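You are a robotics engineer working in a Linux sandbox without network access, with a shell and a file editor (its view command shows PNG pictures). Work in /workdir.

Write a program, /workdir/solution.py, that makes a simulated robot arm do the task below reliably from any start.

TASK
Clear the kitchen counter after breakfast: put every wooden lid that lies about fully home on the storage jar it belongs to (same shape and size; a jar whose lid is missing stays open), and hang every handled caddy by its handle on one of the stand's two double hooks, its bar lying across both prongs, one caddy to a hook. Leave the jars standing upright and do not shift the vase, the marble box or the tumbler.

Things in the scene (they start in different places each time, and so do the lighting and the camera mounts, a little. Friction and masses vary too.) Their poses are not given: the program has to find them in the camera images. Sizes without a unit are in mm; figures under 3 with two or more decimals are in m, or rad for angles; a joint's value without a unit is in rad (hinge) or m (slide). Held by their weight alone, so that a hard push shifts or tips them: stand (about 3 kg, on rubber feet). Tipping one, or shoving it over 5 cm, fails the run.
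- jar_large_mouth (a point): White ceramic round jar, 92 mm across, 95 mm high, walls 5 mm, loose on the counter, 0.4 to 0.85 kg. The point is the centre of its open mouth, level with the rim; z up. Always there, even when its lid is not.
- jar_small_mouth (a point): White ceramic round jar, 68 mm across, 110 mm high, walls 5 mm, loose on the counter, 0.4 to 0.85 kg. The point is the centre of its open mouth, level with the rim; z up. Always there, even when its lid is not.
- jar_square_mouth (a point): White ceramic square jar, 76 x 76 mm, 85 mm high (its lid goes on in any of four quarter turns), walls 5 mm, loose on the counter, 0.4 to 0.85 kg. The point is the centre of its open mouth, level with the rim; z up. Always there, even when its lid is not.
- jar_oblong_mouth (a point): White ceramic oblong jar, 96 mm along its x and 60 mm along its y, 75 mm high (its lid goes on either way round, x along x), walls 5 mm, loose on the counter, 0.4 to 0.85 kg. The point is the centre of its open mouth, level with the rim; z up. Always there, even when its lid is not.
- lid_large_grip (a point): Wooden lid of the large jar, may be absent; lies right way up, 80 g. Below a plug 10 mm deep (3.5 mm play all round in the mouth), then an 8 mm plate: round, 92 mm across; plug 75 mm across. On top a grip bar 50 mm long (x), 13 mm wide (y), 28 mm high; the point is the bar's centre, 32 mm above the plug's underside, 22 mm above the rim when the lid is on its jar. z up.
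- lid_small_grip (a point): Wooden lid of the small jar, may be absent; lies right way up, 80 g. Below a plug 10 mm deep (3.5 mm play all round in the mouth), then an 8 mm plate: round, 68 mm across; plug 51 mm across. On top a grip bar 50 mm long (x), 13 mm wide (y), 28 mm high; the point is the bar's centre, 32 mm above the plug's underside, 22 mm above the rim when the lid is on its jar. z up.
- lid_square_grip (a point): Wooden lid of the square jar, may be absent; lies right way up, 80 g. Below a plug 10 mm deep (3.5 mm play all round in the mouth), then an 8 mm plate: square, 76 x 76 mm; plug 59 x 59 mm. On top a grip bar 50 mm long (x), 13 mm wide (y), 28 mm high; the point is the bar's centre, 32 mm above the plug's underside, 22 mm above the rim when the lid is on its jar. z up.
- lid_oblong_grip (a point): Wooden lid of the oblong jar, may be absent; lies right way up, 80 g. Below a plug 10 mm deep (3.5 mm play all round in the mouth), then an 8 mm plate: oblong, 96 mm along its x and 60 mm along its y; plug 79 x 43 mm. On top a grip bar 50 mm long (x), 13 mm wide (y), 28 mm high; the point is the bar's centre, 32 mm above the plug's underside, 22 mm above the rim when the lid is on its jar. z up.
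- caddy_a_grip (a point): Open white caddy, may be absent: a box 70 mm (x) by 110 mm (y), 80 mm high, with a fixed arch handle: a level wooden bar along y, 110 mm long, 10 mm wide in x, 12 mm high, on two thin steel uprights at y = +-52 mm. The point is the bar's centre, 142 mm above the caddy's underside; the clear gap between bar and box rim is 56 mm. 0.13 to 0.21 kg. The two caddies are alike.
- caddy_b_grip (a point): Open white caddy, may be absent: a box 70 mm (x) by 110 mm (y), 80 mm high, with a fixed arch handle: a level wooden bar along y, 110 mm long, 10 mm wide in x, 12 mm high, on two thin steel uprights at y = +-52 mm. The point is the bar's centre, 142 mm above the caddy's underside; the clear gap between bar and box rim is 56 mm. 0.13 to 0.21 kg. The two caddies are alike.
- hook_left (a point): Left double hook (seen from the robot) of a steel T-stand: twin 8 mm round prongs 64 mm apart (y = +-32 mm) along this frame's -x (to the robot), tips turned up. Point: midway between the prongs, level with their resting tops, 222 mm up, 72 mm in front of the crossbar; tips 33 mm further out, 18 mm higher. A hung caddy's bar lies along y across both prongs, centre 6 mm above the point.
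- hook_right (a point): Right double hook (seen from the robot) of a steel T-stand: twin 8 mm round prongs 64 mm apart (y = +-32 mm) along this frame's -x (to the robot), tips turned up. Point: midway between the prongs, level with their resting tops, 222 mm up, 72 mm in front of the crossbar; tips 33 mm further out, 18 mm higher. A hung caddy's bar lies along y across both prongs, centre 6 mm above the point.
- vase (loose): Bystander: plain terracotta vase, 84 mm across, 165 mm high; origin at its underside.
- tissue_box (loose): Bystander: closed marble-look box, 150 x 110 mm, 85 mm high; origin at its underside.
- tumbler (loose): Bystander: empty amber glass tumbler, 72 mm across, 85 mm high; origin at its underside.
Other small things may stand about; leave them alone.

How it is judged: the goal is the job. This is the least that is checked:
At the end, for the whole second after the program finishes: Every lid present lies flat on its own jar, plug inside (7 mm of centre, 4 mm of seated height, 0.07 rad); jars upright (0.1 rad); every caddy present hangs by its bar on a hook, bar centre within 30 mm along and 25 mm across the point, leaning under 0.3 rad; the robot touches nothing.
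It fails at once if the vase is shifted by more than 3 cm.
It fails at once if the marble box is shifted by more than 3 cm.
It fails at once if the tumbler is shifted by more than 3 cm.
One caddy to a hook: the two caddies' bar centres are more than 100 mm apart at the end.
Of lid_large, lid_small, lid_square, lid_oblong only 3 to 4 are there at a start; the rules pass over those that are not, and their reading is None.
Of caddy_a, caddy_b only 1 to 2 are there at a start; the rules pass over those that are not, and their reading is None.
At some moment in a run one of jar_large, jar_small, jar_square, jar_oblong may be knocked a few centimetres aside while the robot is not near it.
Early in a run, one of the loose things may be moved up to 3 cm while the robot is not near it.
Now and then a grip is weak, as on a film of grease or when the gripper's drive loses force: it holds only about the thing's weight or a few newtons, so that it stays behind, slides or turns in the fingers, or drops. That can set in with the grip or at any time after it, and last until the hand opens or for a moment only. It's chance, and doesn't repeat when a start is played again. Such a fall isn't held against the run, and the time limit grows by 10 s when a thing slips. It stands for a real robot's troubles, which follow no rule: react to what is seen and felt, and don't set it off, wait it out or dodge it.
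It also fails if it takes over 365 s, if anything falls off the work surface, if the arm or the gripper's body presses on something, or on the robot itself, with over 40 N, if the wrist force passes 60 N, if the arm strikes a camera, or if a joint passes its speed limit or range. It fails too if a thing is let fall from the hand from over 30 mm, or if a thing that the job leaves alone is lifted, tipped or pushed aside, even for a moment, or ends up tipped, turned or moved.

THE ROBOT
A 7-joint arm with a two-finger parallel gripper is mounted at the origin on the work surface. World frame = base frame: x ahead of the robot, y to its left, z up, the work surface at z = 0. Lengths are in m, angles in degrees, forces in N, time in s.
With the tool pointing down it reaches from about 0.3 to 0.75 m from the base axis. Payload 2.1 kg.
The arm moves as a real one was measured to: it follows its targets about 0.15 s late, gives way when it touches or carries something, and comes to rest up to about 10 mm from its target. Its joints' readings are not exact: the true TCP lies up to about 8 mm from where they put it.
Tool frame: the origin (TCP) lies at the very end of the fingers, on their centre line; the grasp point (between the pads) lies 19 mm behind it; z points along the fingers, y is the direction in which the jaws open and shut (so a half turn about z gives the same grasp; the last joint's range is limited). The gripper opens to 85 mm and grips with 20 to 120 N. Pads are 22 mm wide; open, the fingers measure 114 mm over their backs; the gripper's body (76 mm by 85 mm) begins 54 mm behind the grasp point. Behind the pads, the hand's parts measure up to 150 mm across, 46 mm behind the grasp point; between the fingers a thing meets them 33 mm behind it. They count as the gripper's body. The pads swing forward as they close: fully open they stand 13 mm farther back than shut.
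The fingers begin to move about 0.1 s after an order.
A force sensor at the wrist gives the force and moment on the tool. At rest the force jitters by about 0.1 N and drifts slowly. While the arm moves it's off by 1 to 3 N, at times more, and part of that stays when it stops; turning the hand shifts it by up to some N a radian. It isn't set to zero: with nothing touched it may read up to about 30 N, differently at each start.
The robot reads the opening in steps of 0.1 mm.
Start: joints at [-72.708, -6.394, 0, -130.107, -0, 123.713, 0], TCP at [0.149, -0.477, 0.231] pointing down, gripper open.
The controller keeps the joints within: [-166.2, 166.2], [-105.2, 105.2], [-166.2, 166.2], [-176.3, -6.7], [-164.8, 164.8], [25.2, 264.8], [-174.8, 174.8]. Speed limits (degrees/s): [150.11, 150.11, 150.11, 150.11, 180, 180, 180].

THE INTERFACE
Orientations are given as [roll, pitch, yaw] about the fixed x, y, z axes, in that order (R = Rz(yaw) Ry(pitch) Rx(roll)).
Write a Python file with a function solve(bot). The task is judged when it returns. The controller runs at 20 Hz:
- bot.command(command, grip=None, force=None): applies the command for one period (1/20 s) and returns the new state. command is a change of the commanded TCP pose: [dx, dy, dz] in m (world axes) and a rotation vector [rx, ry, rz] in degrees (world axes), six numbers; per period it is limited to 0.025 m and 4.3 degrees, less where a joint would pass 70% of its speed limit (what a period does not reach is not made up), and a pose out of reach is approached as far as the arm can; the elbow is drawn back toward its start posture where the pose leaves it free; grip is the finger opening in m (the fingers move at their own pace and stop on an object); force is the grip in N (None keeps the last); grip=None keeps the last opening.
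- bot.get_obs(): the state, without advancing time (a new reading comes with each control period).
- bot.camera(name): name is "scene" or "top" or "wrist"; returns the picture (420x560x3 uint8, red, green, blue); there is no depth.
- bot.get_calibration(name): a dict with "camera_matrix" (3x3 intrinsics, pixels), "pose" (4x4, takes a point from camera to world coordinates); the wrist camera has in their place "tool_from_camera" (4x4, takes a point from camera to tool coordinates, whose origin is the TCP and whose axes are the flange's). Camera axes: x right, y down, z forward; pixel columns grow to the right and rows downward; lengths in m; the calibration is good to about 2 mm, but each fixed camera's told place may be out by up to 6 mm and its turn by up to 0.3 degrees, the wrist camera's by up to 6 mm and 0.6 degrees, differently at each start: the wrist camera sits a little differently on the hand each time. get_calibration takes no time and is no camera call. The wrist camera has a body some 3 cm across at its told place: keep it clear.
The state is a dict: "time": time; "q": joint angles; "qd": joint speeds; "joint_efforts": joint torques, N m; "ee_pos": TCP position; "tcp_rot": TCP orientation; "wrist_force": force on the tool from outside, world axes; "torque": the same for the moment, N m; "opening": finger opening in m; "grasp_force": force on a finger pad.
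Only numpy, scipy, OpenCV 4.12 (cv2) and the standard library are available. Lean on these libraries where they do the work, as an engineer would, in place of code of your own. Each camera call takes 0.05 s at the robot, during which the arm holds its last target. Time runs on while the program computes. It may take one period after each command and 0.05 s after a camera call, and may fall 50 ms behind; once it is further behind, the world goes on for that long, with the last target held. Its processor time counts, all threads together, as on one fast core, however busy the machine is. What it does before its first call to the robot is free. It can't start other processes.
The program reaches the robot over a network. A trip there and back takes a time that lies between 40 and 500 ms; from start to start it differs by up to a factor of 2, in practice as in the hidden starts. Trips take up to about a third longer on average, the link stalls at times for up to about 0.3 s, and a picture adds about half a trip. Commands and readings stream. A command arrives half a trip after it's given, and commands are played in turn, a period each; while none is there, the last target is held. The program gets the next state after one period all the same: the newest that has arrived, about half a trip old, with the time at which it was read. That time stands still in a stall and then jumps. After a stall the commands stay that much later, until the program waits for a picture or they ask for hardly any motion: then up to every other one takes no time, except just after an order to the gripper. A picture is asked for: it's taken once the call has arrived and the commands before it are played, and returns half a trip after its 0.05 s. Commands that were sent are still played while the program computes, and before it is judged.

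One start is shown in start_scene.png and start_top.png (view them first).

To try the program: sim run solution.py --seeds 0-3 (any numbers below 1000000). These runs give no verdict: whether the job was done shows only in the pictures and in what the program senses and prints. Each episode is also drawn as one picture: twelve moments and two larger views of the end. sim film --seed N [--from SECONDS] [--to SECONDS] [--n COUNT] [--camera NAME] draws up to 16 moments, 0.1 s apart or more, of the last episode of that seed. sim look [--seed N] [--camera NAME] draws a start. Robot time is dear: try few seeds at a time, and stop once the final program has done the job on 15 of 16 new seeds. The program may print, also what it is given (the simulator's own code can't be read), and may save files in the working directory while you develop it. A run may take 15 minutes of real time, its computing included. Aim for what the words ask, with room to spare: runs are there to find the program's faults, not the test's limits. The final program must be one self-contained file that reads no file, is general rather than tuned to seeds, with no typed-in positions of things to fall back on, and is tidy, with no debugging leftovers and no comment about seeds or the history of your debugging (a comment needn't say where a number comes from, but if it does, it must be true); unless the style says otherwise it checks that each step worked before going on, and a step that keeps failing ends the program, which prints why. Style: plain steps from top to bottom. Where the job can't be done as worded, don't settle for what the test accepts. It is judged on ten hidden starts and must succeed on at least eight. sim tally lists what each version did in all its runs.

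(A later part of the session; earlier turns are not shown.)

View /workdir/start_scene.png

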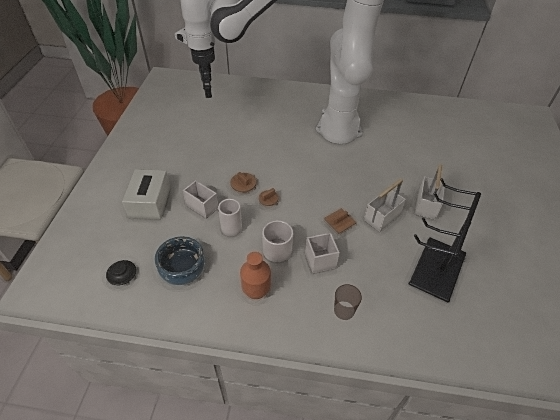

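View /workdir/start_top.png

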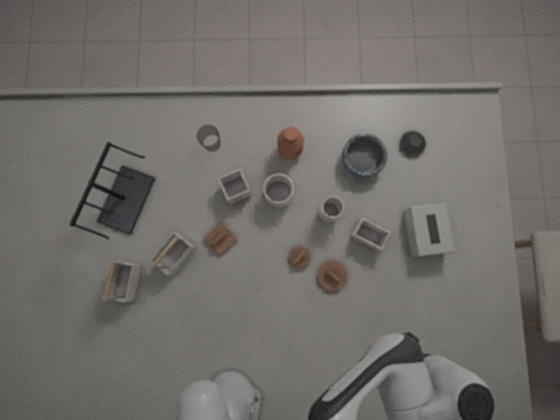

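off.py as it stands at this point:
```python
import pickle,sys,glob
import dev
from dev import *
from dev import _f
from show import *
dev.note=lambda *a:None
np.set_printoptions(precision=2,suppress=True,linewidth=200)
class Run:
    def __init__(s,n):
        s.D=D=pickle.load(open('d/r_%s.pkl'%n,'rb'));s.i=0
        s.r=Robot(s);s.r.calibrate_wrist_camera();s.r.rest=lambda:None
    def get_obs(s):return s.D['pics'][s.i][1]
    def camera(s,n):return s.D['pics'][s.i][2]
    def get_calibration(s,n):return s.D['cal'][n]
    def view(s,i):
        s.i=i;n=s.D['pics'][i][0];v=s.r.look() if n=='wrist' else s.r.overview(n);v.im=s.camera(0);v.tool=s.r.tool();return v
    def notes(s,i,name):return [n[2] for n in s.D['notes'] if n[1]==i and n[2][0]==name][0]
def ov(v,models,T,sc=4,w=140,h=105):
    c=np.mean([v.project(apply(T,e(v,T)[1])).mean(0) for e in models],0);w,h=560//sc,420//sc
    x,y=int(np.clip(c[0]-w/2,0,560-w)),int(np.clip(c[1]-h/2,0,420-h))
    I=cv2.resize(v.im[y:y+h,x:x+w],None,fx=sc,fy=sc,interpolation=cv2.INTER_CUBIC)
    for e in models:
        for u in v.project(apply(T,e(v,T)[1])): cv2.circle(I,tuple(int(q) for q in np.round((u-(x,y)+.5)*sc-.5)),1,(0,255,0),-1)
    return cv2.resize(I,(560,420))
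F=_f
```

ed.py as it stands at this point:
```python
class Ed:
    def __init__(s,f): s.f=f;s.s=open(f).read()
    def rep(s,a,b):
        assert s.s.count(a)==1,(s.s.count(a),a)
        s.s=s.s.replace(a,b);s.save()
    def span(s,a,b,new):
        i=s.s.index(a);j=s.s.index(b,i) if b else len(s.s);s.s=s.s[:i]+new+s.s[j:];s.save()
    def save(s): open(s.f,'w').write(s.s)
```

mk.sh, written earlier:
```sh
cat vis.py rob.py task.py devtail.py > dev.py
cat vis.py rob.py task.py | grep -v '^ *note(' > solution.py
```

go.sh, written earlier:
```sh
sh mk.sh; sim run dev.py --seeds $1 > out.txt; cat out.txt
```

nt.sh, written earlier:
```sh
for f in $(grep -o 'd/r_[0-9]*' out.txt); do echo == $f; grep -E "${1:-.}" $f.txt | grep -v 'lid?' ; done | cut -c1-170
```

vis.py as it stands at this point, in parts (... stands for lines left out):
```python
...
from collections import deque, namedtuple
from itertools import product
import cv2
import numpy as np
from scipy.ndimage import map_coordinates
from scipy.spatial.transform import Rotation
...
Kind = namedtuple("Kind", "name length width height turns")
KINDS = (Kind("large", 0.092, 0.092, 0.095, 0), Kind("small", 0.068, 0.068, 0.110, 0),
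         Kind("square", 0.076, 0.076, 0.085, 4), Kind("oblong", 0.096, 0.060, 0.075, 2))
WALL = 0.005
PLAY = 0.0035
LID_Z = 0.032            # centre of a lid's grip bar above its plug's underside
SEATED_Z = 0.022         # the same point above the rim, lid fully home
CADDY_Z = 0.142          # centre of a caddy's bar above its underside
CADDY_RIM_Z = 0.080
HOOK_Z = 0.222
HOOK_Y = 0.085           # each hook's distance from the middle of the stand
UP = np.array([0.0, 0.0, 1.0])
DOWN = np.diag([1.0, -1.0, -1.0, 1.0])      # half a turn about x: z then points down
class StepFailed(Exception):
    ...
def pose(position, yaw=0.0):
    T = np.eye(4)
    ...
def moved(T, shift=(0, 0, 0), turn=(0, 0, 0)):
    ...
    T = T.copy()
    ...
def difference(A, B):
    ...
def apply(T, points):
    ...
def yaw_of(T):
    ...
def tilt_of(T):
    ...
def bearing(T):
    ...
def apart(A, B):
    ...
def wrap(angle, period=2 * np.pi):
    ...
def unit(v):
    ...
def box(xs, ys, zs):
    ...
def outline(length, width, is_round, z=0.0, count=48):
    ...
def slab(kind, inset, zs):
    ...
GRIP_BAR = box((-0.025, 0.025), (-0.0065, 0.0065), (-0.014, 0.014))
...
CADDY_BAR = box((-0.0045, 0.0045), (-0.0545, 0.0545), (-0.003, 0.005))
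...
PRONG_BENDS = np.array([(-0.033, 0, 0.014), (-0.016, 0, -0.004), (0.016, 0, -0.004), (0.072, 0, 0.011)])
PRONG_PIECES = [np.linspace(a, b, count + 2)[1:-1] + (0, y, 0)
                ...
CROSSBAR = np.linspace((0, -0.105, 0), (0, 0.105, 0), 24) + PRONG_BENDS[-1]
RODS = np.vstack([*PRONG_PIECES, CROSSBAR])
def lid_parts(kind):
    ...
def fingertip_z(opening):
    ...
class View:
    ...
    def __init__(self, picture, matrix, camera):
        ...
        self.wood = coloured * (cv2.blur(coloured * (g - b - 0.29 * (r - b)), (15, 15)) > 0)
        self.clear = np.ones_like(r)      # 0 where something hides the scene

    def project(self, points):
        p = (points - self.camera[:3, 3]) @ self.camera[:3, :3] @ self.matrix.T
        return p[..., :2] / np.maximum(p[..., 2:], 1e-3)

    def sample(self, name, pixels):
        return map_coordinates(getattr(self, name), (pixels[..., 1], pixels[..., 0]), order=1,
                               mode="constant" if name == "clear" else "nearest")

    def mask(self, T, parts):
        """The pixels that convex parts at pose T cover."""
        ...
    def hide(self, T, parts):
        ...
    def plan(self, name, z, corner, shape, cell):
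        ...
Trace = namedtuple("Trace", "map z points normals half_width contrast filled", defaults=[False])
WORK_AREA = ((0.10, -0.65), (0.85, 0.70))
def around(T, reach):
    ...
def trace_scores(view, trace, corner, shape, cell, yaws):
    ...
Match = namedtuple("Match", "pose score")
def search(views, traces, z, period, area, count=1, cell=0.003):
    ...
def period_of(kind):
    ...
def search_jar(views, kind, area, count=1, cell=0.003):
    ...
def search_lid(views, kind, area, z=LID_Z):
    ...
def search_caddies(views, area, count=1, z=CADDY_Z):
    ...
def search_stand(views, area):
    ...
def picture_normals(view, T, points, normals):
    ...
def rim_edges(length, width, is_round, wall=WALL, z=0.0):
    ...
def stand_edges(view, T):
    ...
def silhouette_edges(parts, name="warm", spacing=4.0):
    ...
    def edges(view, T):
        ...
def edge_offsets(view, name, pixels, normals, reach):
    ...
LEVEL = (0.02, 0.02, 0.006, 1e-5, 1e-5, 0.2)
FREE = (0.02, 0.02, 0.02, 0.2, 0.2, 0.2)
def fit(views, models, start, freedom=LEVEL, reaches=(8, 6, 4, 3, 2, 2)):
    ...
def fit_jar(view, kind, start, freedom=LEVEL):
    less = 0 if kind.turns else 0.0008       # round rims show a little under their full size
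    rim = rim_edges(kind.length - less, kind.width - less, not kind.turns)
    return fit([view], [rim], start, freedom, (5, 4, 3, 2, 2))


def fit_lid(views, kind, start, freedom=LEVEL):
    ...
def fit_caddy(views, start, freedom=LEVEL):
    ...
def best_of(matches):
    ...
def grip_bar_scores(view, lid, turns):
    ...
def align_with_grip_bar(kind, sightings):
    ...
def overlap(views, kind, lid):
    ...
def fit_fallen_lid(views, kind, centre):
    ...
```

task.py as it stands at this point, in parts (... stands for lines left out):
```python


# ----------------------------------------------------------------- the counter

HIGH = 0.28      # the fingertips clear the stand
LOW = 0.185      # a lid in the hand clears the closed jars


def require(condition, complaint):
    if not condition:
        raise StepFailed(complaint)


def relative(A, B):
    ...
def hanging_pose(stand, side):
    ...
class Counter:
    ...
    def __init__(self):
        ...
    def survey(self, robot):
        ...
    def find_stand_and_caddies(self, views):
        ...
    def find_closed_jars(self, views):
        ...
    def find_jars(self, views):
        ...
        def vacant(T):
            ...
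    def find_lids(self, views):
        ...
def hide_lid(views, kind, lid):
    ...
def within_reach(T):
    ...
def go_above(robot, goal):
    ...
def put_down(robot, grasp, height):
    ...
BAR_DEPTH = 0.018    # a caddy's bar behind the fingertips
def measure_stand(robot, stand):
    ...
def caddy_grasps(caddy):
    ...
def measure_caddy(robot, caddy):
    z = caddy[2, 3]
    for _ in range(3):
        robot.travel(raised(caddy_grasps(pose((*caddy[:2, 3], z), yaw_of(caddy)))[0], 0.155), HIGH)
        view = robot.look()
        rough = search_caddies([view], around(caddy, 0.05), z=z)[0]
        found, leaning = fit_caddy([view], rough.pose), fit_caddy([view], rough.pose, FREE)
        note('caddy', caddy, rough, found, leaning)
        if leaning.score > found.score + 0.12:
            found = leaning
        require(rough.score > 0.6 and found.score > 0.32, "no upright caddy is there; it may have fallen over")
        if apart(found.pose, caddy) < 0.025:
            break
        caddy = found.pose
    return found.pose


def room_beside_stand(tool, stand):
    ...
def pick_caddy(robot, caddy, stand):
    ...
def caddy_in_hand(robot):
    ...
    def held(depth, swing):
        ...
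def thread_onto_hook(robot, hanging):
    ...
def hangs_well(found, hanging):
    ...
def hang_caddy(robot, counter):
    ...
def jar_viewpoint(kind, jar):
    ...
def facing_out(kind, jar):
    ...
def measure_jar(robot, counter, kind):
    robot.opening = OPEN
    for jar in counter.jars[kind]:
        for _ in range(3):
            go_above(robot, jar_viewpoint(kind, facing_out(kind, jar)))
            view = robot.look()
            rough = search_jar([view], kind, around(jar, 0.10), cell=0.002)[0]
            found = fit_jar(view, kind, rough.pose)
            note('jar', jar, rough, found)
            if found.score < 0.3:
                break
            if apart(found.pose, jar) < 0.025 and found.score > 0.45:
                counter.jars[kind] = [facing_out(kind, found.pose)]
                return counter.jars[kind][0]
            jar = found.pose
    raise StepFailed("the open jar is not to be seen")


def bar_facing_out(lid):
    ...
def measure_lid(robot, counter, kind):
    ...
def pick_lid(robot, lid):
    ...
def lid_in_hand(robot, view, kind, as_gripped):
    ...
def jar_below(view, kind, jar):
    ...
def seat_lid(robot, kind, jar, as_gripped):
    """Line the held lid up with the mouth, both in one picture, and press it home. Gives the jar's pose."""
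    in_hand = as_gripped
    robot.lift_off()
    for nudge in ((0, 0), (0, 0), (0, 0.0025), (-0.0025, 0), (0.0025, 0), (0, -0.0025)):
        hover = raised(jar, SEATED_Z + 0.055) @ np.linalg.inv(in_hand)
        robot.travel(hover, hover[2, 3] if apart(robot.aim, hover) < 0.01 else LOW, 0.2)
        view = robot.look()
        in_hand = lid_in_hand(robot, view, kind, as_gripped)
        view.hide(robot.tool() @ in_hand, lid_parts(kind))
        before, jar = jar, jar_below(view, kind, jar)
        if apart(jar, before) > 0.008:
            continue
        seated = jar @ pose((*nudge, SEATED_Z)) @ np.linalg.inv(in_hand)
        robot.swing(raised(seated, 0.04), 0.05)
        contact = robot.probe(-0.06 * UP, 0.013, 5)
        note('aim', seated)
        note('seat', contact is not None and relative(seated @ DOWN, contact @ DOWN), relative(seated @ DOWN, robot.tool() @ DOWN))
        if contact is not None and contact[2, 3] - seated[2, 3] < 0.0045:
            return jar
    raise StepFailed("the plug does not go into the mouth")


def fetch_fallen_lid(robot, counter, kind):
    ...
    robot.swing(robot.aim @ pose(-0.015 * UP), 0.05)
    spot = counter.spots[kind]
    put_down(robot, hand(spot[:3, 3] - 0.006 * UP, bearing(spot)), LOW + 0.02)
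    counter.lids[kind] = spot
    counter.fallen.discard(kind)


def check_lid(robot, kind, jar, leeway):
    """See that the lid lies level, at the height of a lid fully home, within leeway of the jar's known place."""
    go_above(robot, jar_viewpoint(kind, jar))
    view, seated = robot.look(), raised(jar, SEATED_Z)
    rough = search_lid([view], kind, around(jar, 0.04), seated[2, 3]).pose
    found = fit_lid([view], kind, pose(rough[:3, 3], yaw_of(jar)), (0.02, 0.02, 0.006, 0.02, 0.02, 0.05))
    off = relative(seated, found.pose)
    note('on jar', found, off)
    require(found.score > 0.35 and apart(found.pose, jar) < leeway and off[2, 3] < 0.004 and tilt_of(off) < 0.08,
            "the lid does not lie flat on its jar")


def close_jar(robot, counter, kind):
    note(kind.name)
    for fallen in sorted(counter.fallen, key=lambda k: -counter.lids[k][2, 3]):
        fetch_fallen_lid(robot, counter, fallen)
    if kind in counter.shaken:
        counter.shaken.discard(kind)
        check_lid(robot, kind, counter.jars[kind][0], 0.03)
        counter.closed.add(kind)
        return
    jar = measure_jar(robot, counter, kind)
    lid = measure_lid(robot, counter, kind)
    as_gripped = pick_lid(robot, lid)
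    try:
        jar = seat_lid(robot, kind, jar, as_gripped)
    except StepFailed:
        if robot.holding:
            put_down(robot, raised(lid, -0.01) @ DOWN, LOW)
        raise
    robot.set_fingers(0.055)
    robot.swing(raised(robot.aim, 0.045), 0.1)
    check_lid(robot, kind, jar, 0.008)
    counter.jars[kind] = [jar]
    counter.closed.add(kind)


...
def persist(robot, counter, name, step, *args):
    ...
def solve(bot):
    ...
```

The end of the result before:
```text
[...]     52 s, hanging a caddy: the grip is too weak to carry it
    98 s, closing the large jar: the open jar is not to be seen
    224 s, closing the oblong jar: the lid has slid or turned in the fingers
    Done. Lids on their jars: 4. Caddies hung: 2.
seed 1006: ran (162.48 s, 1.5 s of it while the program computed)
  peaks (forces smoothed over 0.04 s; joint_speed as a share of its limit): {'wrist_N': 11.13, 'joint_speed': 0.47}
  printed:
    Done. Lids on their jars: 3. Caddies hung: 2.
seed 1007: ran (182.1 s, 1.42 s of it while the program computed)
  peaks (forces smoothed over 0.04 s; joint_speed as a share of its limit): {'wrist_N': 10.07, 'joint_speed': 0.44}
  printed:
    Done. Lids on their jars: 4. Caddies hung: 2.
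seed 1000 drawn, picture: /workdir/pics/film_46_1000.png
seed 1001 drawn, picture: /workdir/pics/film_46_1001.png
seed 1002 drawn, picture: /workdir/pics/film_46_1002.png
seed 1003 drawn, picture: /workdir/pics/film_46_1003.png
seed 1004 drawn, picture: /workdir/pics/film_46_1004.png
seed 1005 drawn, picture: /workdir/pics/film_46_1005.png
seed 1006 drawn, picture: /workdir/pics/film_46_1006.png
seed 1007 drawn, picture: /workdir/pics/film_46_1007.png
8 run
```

```bash
cd /workdir; cat > ends.py <<'E'
import cv2,sys,glob,numpy as np,os
L=[]
for s in range(int(sys.argv[1]),int(sys.argv[2])+1):
    f=max(glob.glob('pics/film_*_%d.png'%s),key=os.path.getmtime);i=cv2.imread(f)[-450:,600:][100:330,40:500]
    i=cv2.convertScaleAbs(cv2.resize(i,None,fx=2,fy=2,interpolation=cv2.INTER_CUBIC),alpha=1.4);cv2.putText(i,str(s),(10,440),0,1,(0,255,255),2);L.append(i)
cv2.imwrite('a.png',np.vstack([np.hstack(L[i:i+2]) for i in range(0,len(L),2)]))
E
python3 ends.py 1000 1007; cp $(sim film --seed 1000 --from 56 --to 67 --n 12 --camera wrist | cut -d' ' -f2) b.png;  cp $(sim film --seed 1005 --from 93 --to 111 --n 12 --camera wrist | cut -d' ' -f2) c.png
```

View /workdir/a.png

View /workdir/b.png

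View /workdir/c.png

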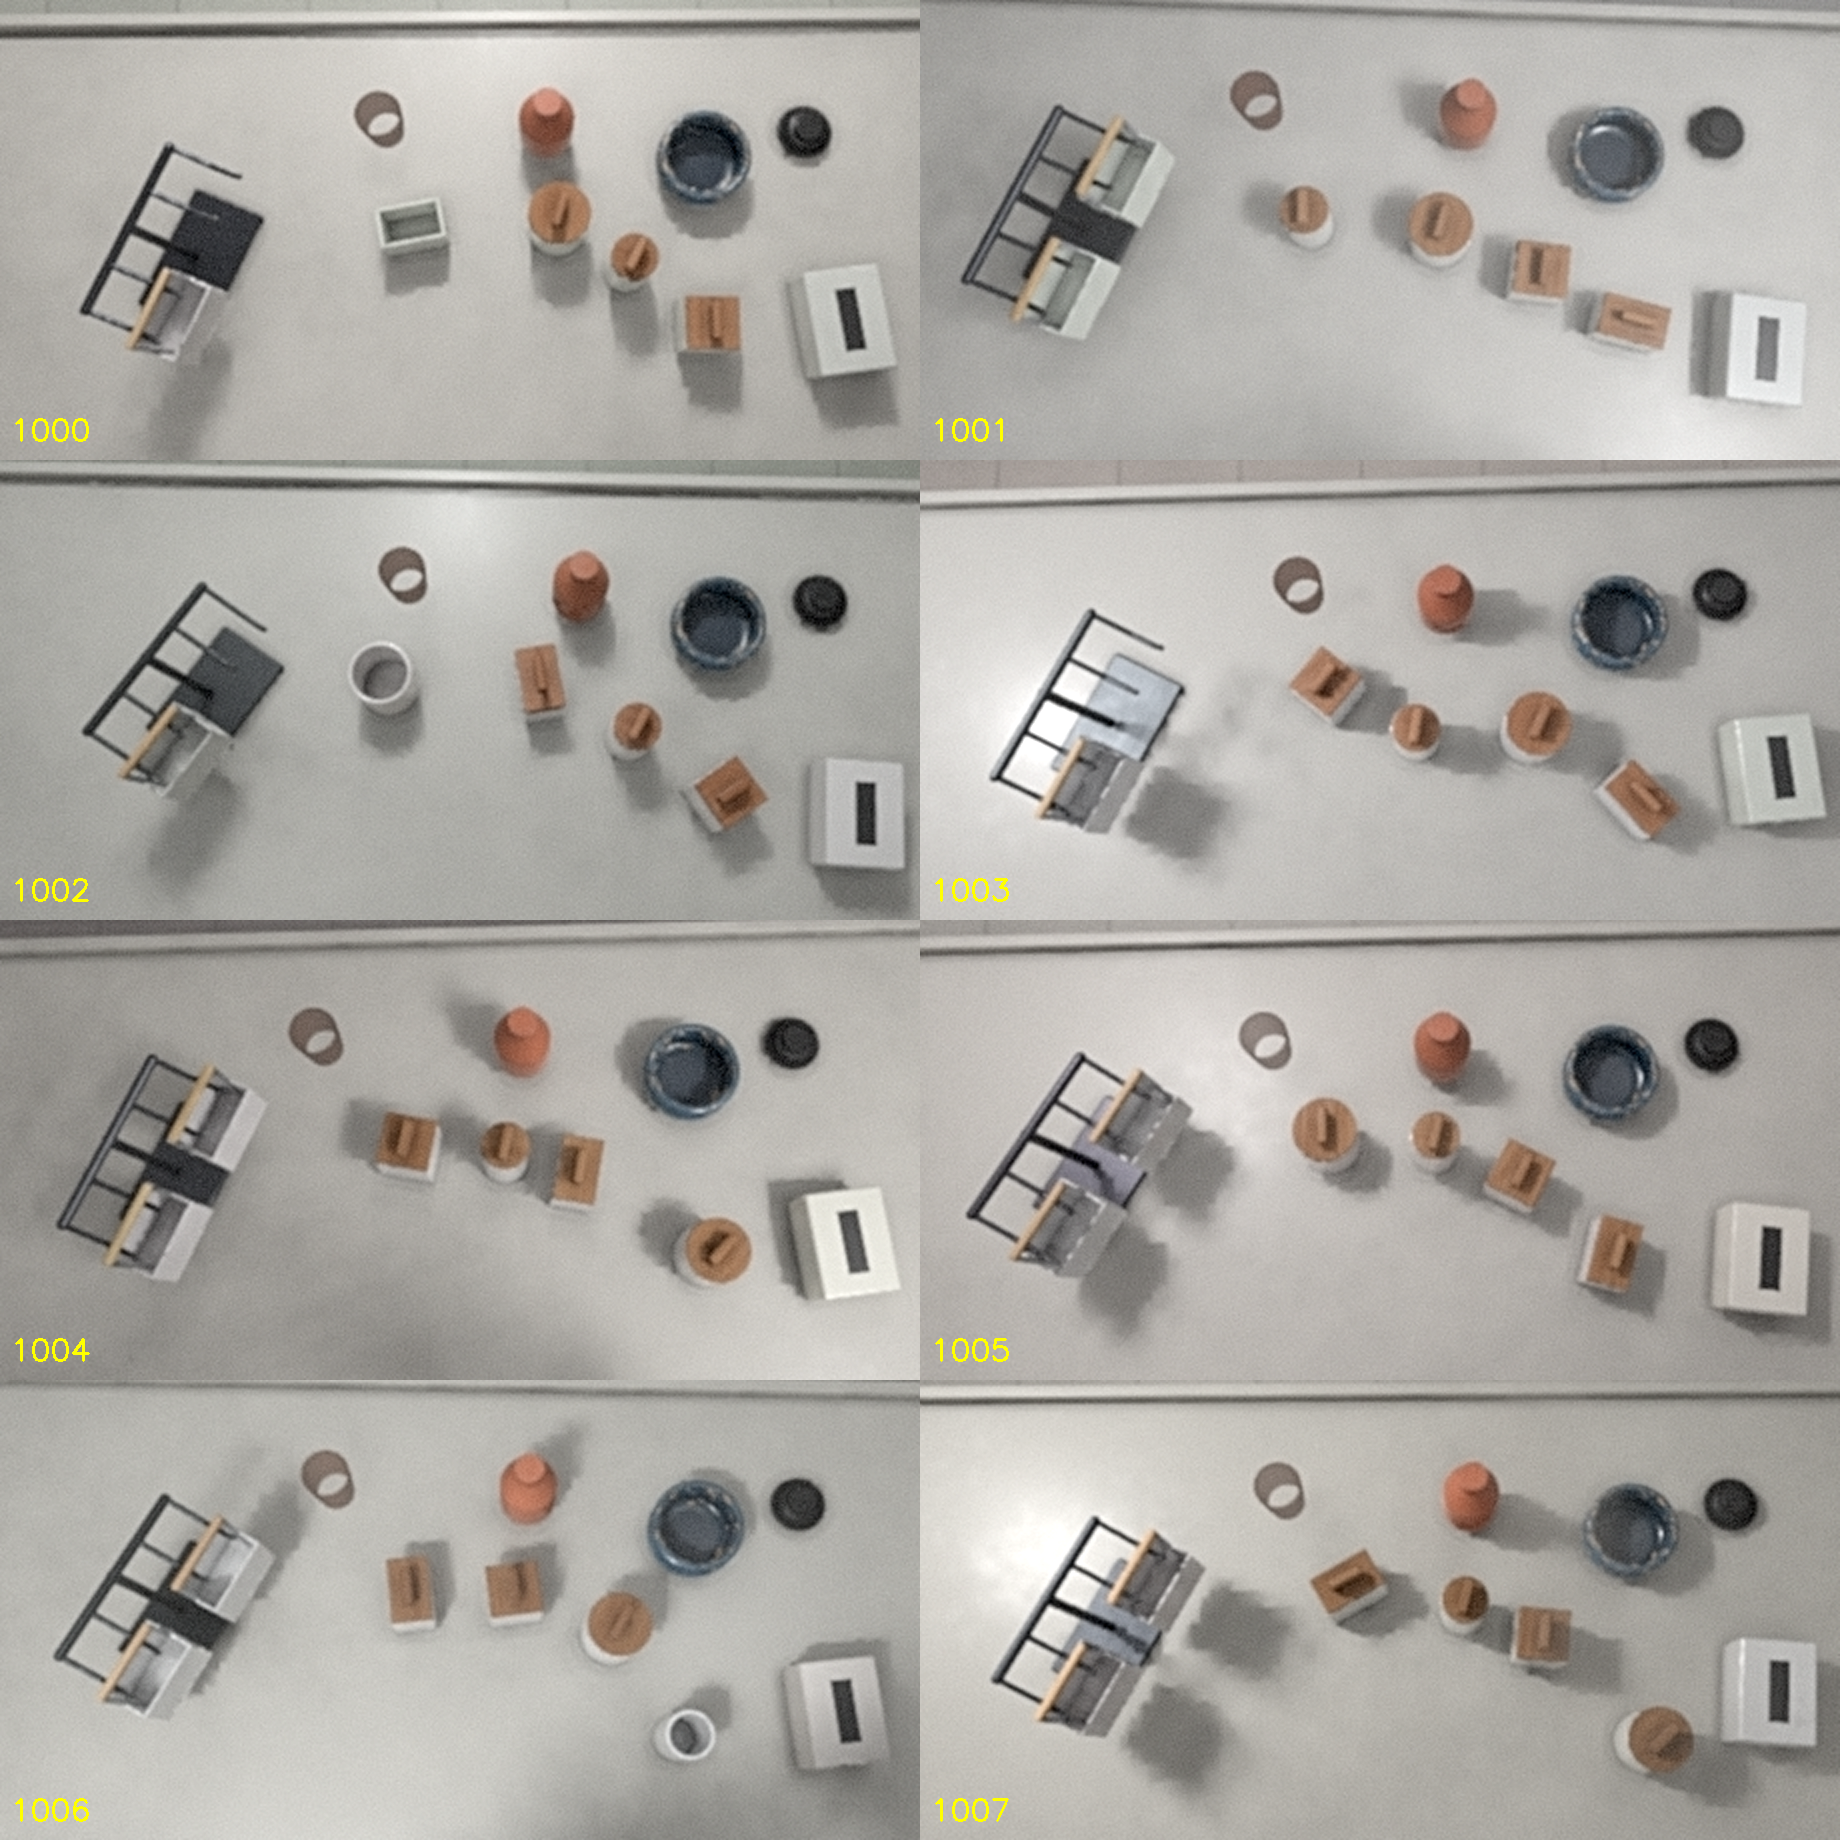

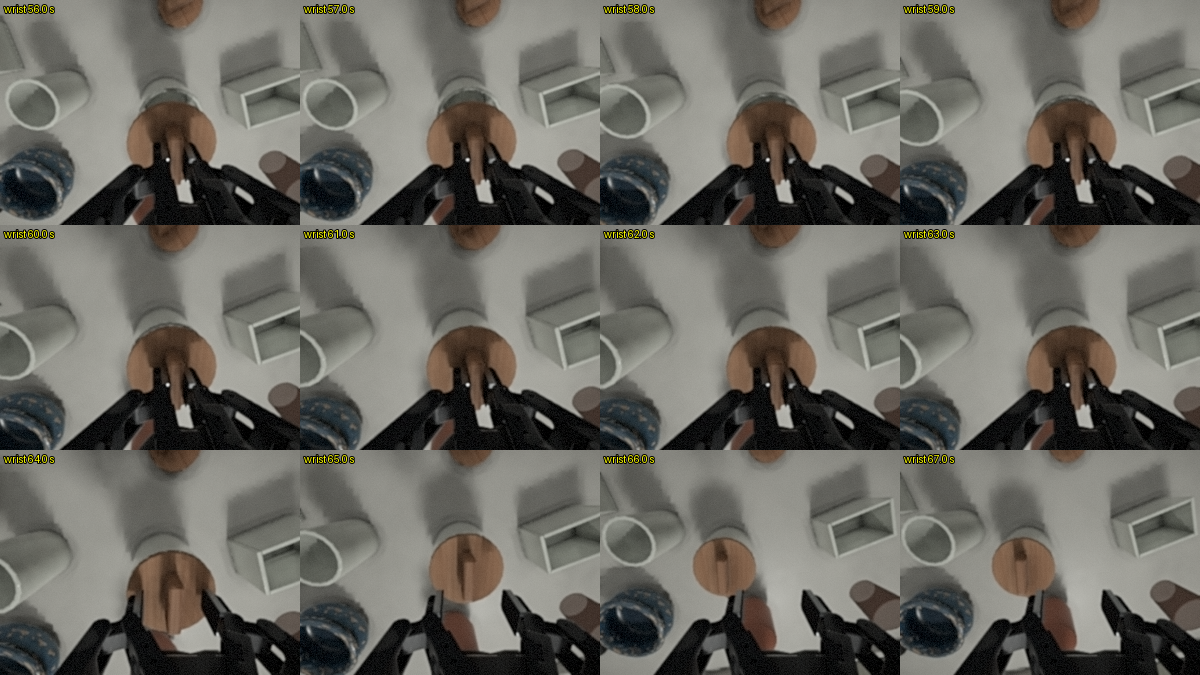

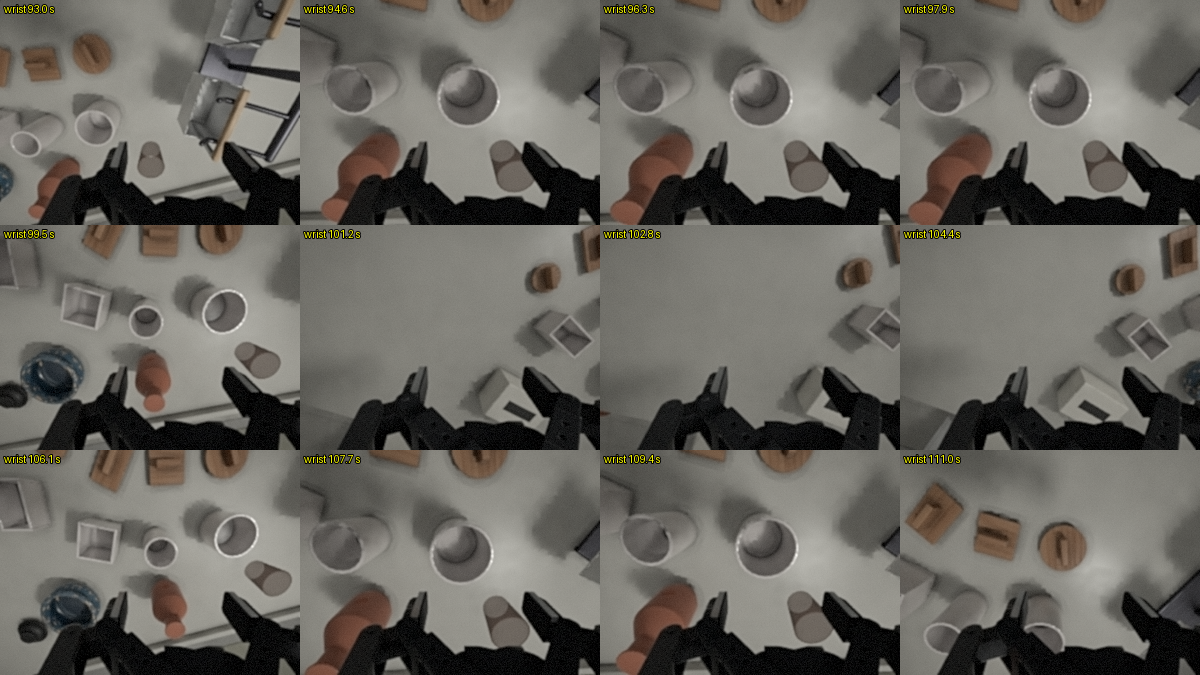

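```bash
cd /workdir; cp $(sim film --seed 1000 --from 64.8 --to 66 --n 12 --camera wrist | cut -d' ' -f2) b.png; sh go.sh 1005; sh nt.sh ' jar |held|seat|FAIL'; cat > t11.py <<'E'
from off import *
import re
R=Run(re.findall(r'd/r_(\d+)',open('out.txt').read())[0]);L=[]
for t,i,n in R.D['notes']:
    if n[0] in [k.name for k in KINDS]: k=[k for k in KINDS if k.name==n[0]][0]
    if n[0] in('jar','jar again'): L.append(ov(R.view(i),[rim_edges(k.length,k.width,not k.turns)],n[3 if n[0]=='jar' else 1][0],3 if not k.turns else 2))
sheet(L[:12],'a.png')
E
python3 t11.py
```

View /workdir/b.png

View /workdir/a.png

```text
seed 1005: ran (199.05 s, 1.78 s of it while the program computed)
  peaks (forces smoothed over 0.04 s; joint_speed as a share of its limit): {'wrist_N': 12.03, 'joint_speed': 0.46}
  printed:
    69 s, closing the large jar: the open jar is not to be seen
    Done. Lids on their jars: 4. Caddies hung: 2.
    d/r_36815
seed 1005 drawn, picture: /workdir/pics/film_47_1005.png
1 run
== d/r_36815
22.3 #7 held [589.7 154.5 265.0 y55.5 t1.9]~0.76 [-1.7 0.3 16.3 y89.9 t0.1]
51.2 #11 held [445.2 248.3 264.2 y56.2 t2.3]~0.60 [-2.1 0.3 17.8 y89.9 t0.3]
66.7 #13 jar [640.0 -8.0 95.0 y0.0 t0.0] [644.0 -0.0 95.0 y0.0 t0.0]~0.50 [643.1 -1.3 94.2 y-0.0 t0.0]~0.32
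68.0 #14 jar [643.1 -1.3 94.2 y-0.0 t0.0] [643.1 -1.3 95.0 y0.0 t0.0]~0.51 [643.3 -1.6 94.0 y-0.0 t0.0]~0.38
69.1 #15 jar [643.3 -1.6 94.0 y-0.0 t0.0] [643.3 -1.6 95.0 y0.0 t0.0]~0.53 [642.4 -2.1 95.4 y-0.0 t0.0]~0.34
69.1 #15 FAIL closing the large jar: the open jar is not to be seen [661.3 3.1 185.2 y-1.5 t0.9]
80.3 #20 jar [640.0 -8.0 95.0 y0.0 t0.0] [642.0 -2.0 95.0 y0.0 t0.0]~0.59 [641.0 -3.5 97.3 y-0.0 t0.0]~0.42
81.6 #21 jar [641.0 -3.5 97.3 y-0.0 t0.0] [643.0 -1.5 95.0 y0.0 t0.0]~0.56 [641.0 -3.1 98.0 y-0.0 t0.0]~0.48
97.5 #24 held [-0.5 0.1 11.6 y0.0 t0.0]~0.80 [-0.5 0.1 11.7 y0.0 t0.0]~0.78
97.5 #24 jar again [640.3 -3.8 98.0 y-0.3 t0.0]~0.61 [-0.7 -0.7 -0.0 y-0.0 t0.0] 0.223 [635.8 -4.7 98.1 y-0.0 t0.0]~0.35
103.5 #24 seat [0.9 0.3 2.8 y-0.1 t0.3] [1.3 0.3 3.1 y-0.1 t0.3]
106.7 #25 on jar [640.2 -4.1 123.0 y-1.0 t1.2]~0.90 [-0.1 -0.3 3.0 y-0.7 t1.2]
108.4 #26 jar [619.0 -164.0 110.0 y0.0 t0.0] [623.0 -160.0 110.0 y0.0 t0.0]~0.76 [621.8 -161.0 115.5 y0.0 t0.0]~0.60
126.3 #29 held [-1.5 0.2 12.0 y-0.0 t0.0]~0.80 [-1.5 0.3 11.9 y-0.0 t0.0]~0.80
126.3 #29 jar again [621.6 -161.8 115.5 y-14.5 t0.0]~0.64 [0.0 -0.8 -0.0 y0.0 t0.0] 0.186 [624.6 -158.3 115.5 y-0.0 t0.0]~0.26
132.5 #29 seat [1.7 -0.2 0.1 y0.0 t0.2] [2.0 -0.0 0.4 y0.0 t0.2]
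136.0 #30 on jar [622.8 -163.1 137.8 y-14.9 t0.5]~0.80 [1.5 -1.0 0.3 y-0.3 t0.5]
137.8 #31 jar [568.0 -287.0 85.0 y60.0 t0.0] [572.0 -283.0 85.0 y60.0 t0.0]~0.99 [570.2 -282.6 90.9 y60.4 t0.0]~0.77
157.2 #34 held [6.3 0.2 11.7 y-0.1 t0.0]~0.94 [6.3 0.2 11.6 y-0.1 t0.0]~0.92
157.2 #34 jar again [570.7 -282.2 90.9 y-29.9 t0.0]~0.82 [0.3 0.6 -0.0 y-0.3 t0.0] 0.325 [571.4 -278.7 90.9 y57.3 t0.0]~0.35
163.4 #34 seat [1.1 0.7 -0.6 y-0.2 t0.4] [1.6 0.8 -0.1 y-0.2 t0.5]
166.6 #35 on jar [570.9 -283.4 111.9 y-29.8 t0.4]~0.93 [0.8 -0.9 -1.0 y0.1 t0.4]
168.5 #36 jar [454.0 -413.0 75.0 y160.0 t0.0] [456.0 -411.0 75.0 y160.0 t0.0]~0.85 [453.6 -411.1 81.2 y162.4 t0.0]~0.82
184.9 #39 held [-3.7 0.3 11.0 y-0.1 t0.0]~0.71 [-3.5 0.3 10.2 y-0.1 t0.0]~0.72
184.9 #39 jar again [454.7 -411.4 81.2 y-18.4 t0.0]~0.50 [1.1 -0.0 0.0 y-0.7 t0.0] 0.273 [452.9 -417.6 81.2 y155.8 t0.0]~0.25
191.3 #39 seat [1.1 0.5 -1.3 y0.1 t0.4] [1.4 0.4 -0.9 y0.1 t0.4]
194.4 #40 on jar [453.5 -412.3 103.6 y-18.5 t1.7]~0.89 [-0.9 -1.2 0.5 y-0.1 t1.7]
```

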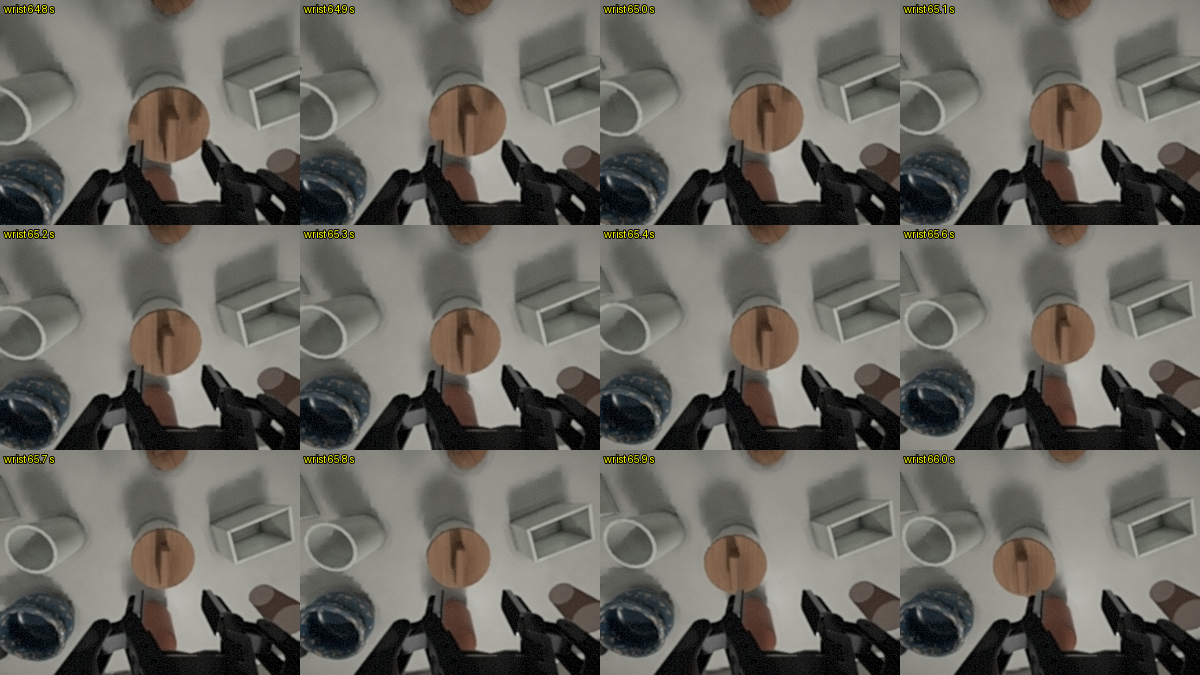

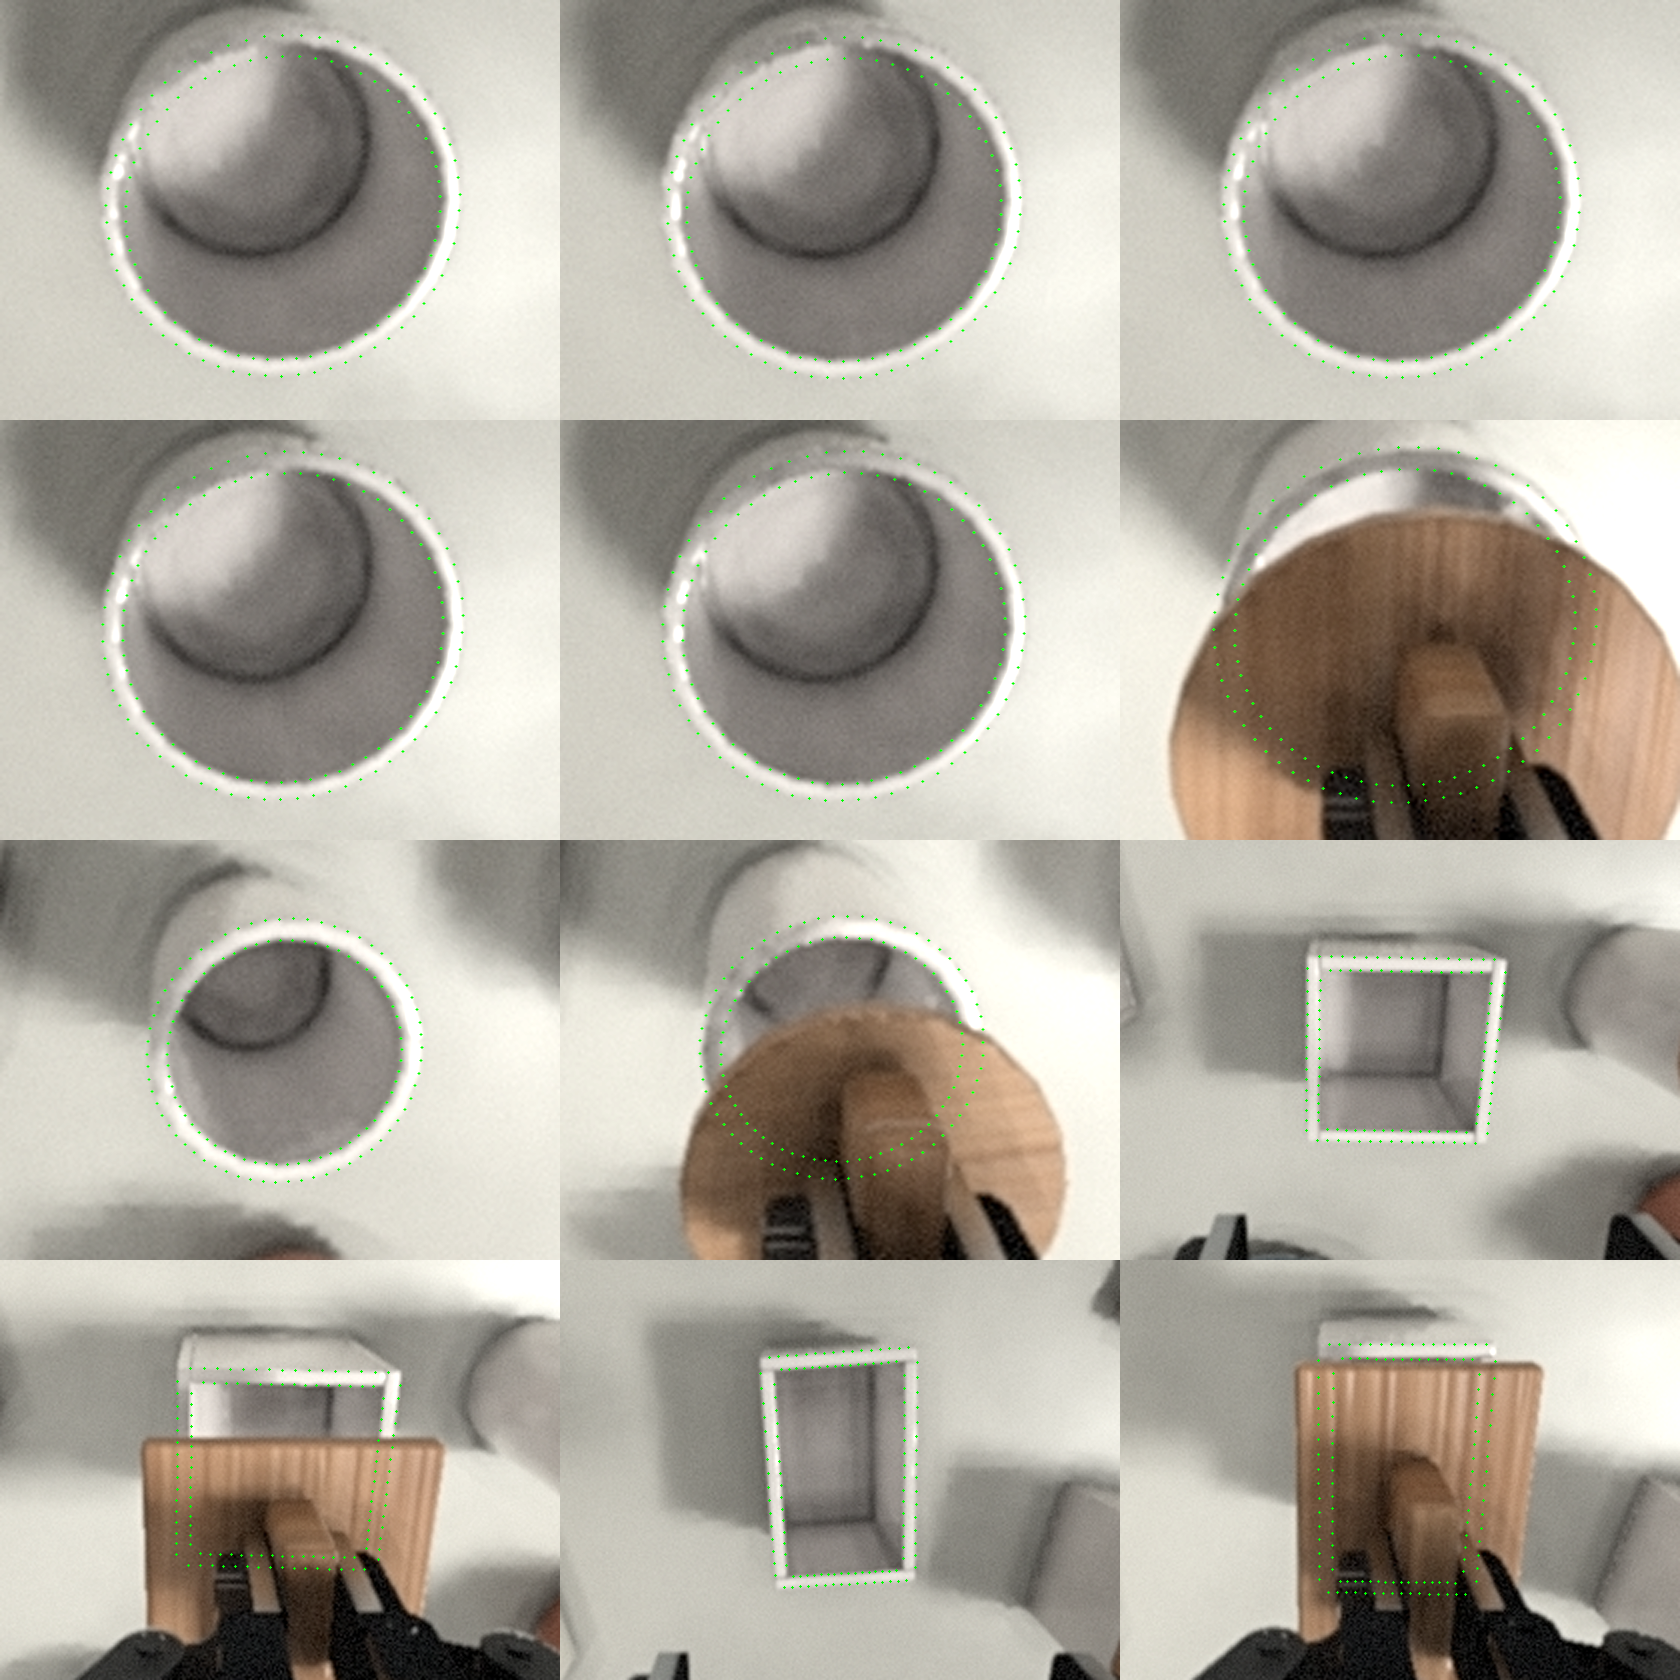

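```bash
cd /workdir; python3 - <<'E'
from ed import Ed
v=Ed('vis.py')
v.rep("    def sample",'''    def along_sight(self, T, rise):
        """The pose that shows at the same place in the picture but lies higher by rise."""
        sight = self.camera[:3, 3] - T[:3, 3]
        return moved(T, sight * rise / sight[2])

    def sample''')
v.rep("freedom, (5, 4, 3, 2, 2))","freedom, (5, 4, 3, 3, 2, 2))")
t=Ed('task.py')
t.span("        for _ in range(3):\n            go_above(robot, jar_view","            jar = found.pose\n    raise",'''        # Turning the hand moves its shadow off the rim.
        for turn in (0, 0, 0.6, -0.6):
            go_above(robot, jar_viewpoint(kind, moved(facing_out(kind, jar), turn=turn * UP)))
            view = robot.look()
            rough = search_jar([view], kind, around(jar, 0.10), cell=0.002)[0].pose
            found = best_of(fit_jar(view, kind, view.along_sight(rough, rise)) for rise in HEIGHT_ERRORS)
            note('jar', jar, rough, found)
            if found.score < 0.28:
                break
            if apart(found.pose, jar) < 0.025 and found.score > 0.45:
                counter.jars[kind] = [facing_out(kind, found.pose)]
                return counter.jars[kind][0]
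''')
t.rep("LOW = 0.185      # a lid in the hand clears the closed jars\n","LOW = 0.185      # a lid in the hand clears the closed jars\nHEIGHT_ERRORS = np.linspace(-0.009, 0.009, 7)      # how far the arm's reading of its height may be out\n")
t.rep("hover = raised(jar, SEATED_Z + 0.055) @","hover = jar @ pose((0.006, 0, SEATED_Z + 0.058)) @")
t.rep("apart(robot.aim, hover) < 0.01 else","apart(robot.aim, hover) < 0.015 else")
t.span("def check_lid","def close_jar",'''def check_lid(robot, counter, kind):
    """See that the lid lies level and as low as only a plug in the mouth allows. The jar may have been knocked."""
    jar = counter.jars[kind][0]
    for _ in range(2):
        go_above(robot, jar_viewpoint(kind, jar))
        view, seated = robot.look(), raised(jar, SEATED_Z)
        rough = search_lid([view], kind, around(jar, 0.07), seated[2, 3]).pose
        yaw = yaw_of(jar) + (wrap(yaw_of(rough) - yaw_of(jar), period_of(kind)) if kind.turns else 0)
        lid, score = fit_lid([view], kind, pose(rough[:3, 3], yaw), (0.02, 0.02, 0.006, 0.02, 0.02, 0.05))
        note('on jar', Match(lid, score), relative(seated, lid))
        jar = pose((*lid[:2, 3], jar[2, 3]), yaw)
        if apart(lid, seated) < 0.02:
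            break
    require(score > 0.45 and -0.008 < lid[2, 3] - seated[2, 3] < 0.004 and tilt_of(lid) < 0.07,
            "the lid does not lie flat on its jar")
    counter.jars[kind] = [jar]
    counter.closed.add(kind)


''')
t.rep("""        check_lid(robot, kind, counter.jars[kind][0], 0.03)
        counter.closed.add(kind)
""","        check_lid(robot, counter, kind)\n")
t.rep("""    check_lid(robot, kind, jar, 0.008)
    counter.jars[kind] = [jar]
    counter.closed.add(kind)
""","    check_lid(robot, counter, kind)\n")
t.rep("        jar = seat_lid(robot, kind, jar, as_gripped)","        counter.jars[kind] = [seat_lid(robot, kind, jar, as_gripped)]")
E
sh mk.sh; cat > t12.py <<'E'
from off import *
S={k.name:[] for k in KINDS};O=[];W=[];C=[]
for f in glob.glob('d/r_?????.pkl'):
    R=Run(f[4:9])
    for t,i,n in R.D['notes']:
        if n[0] in S: k=[k for k in KINDS if k.name==n[0]][0]
        if n[0]=='jar':
            v=R.view(i)
            def m(k):
                r=search_jar([v],k,around(n[1],.1),cell=.002)[0].pose;return best_of(fit_jar(v,k,v.along_sight(r,x)) for x in HEIGHT_ERRORS)
            b=m(k);S[k.name].append((n[3][1],b.score,(n[3][0][2,3]-k.height)*1e3,(b.pose[2,3]-k.height)*1e3))
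            q=KINDS[(KINDS.index(k)+2)%4];w=m(q)
            if apart(w.pose,b.pose)<.04: W.append(w.score)
        if n[0]=='on jar' and f!='d/r_36252.pkl': O.append((n[1][1],(n[1][0][2,3]-b.pose[2,3]-SEATED_Z)*1e3,np.degrees(tilt_of(n[1][0]))))
        if n[0]=='stand': C.append(n[-1][1])
for k,s in S.items(): print(k,len(s),'min',np.min(s,0),'mean',np.mean(s,0),'sd',np.std(s,0))
print('wrong kind',np.sort(W)[-6:]);print('on jar',len(O),np.min(O,0),np.max(O,0),np.std(O,0),'stand',min(C))
E
python3 t12.py
```

```text
large 24 min [ 0.32  0.44 -1.04  3.11] mean [0.6  0.66 3.84 6.06] sd [0.13 0.1  2.02 1.33]
small 15 min [0.51 0.52 0.5  5.08] mean [0.69 0.7  4.13 6.44] sd [0.07 0.07 1.66 0.64]
square 22 min [0.71 0.74 2.99 4.87] mean [0.79 0.81 6.02 6.24] sd [0.04 0.04 0.8  0.66]
oblong 16 min [0.75 0.76 2.13 4.91] mean [0.81 0.83 5.99 6.31] sd [0.03 0.04 1.33 0.61]
wrong kind [0.27 0.27 0.27 0.28 0.3  0.32]
on jar 51 [ 0.69 -2.54  0.12] [0.97 2.73 2.51] [0.06 0.93 0.51] stand 0.4921875
```

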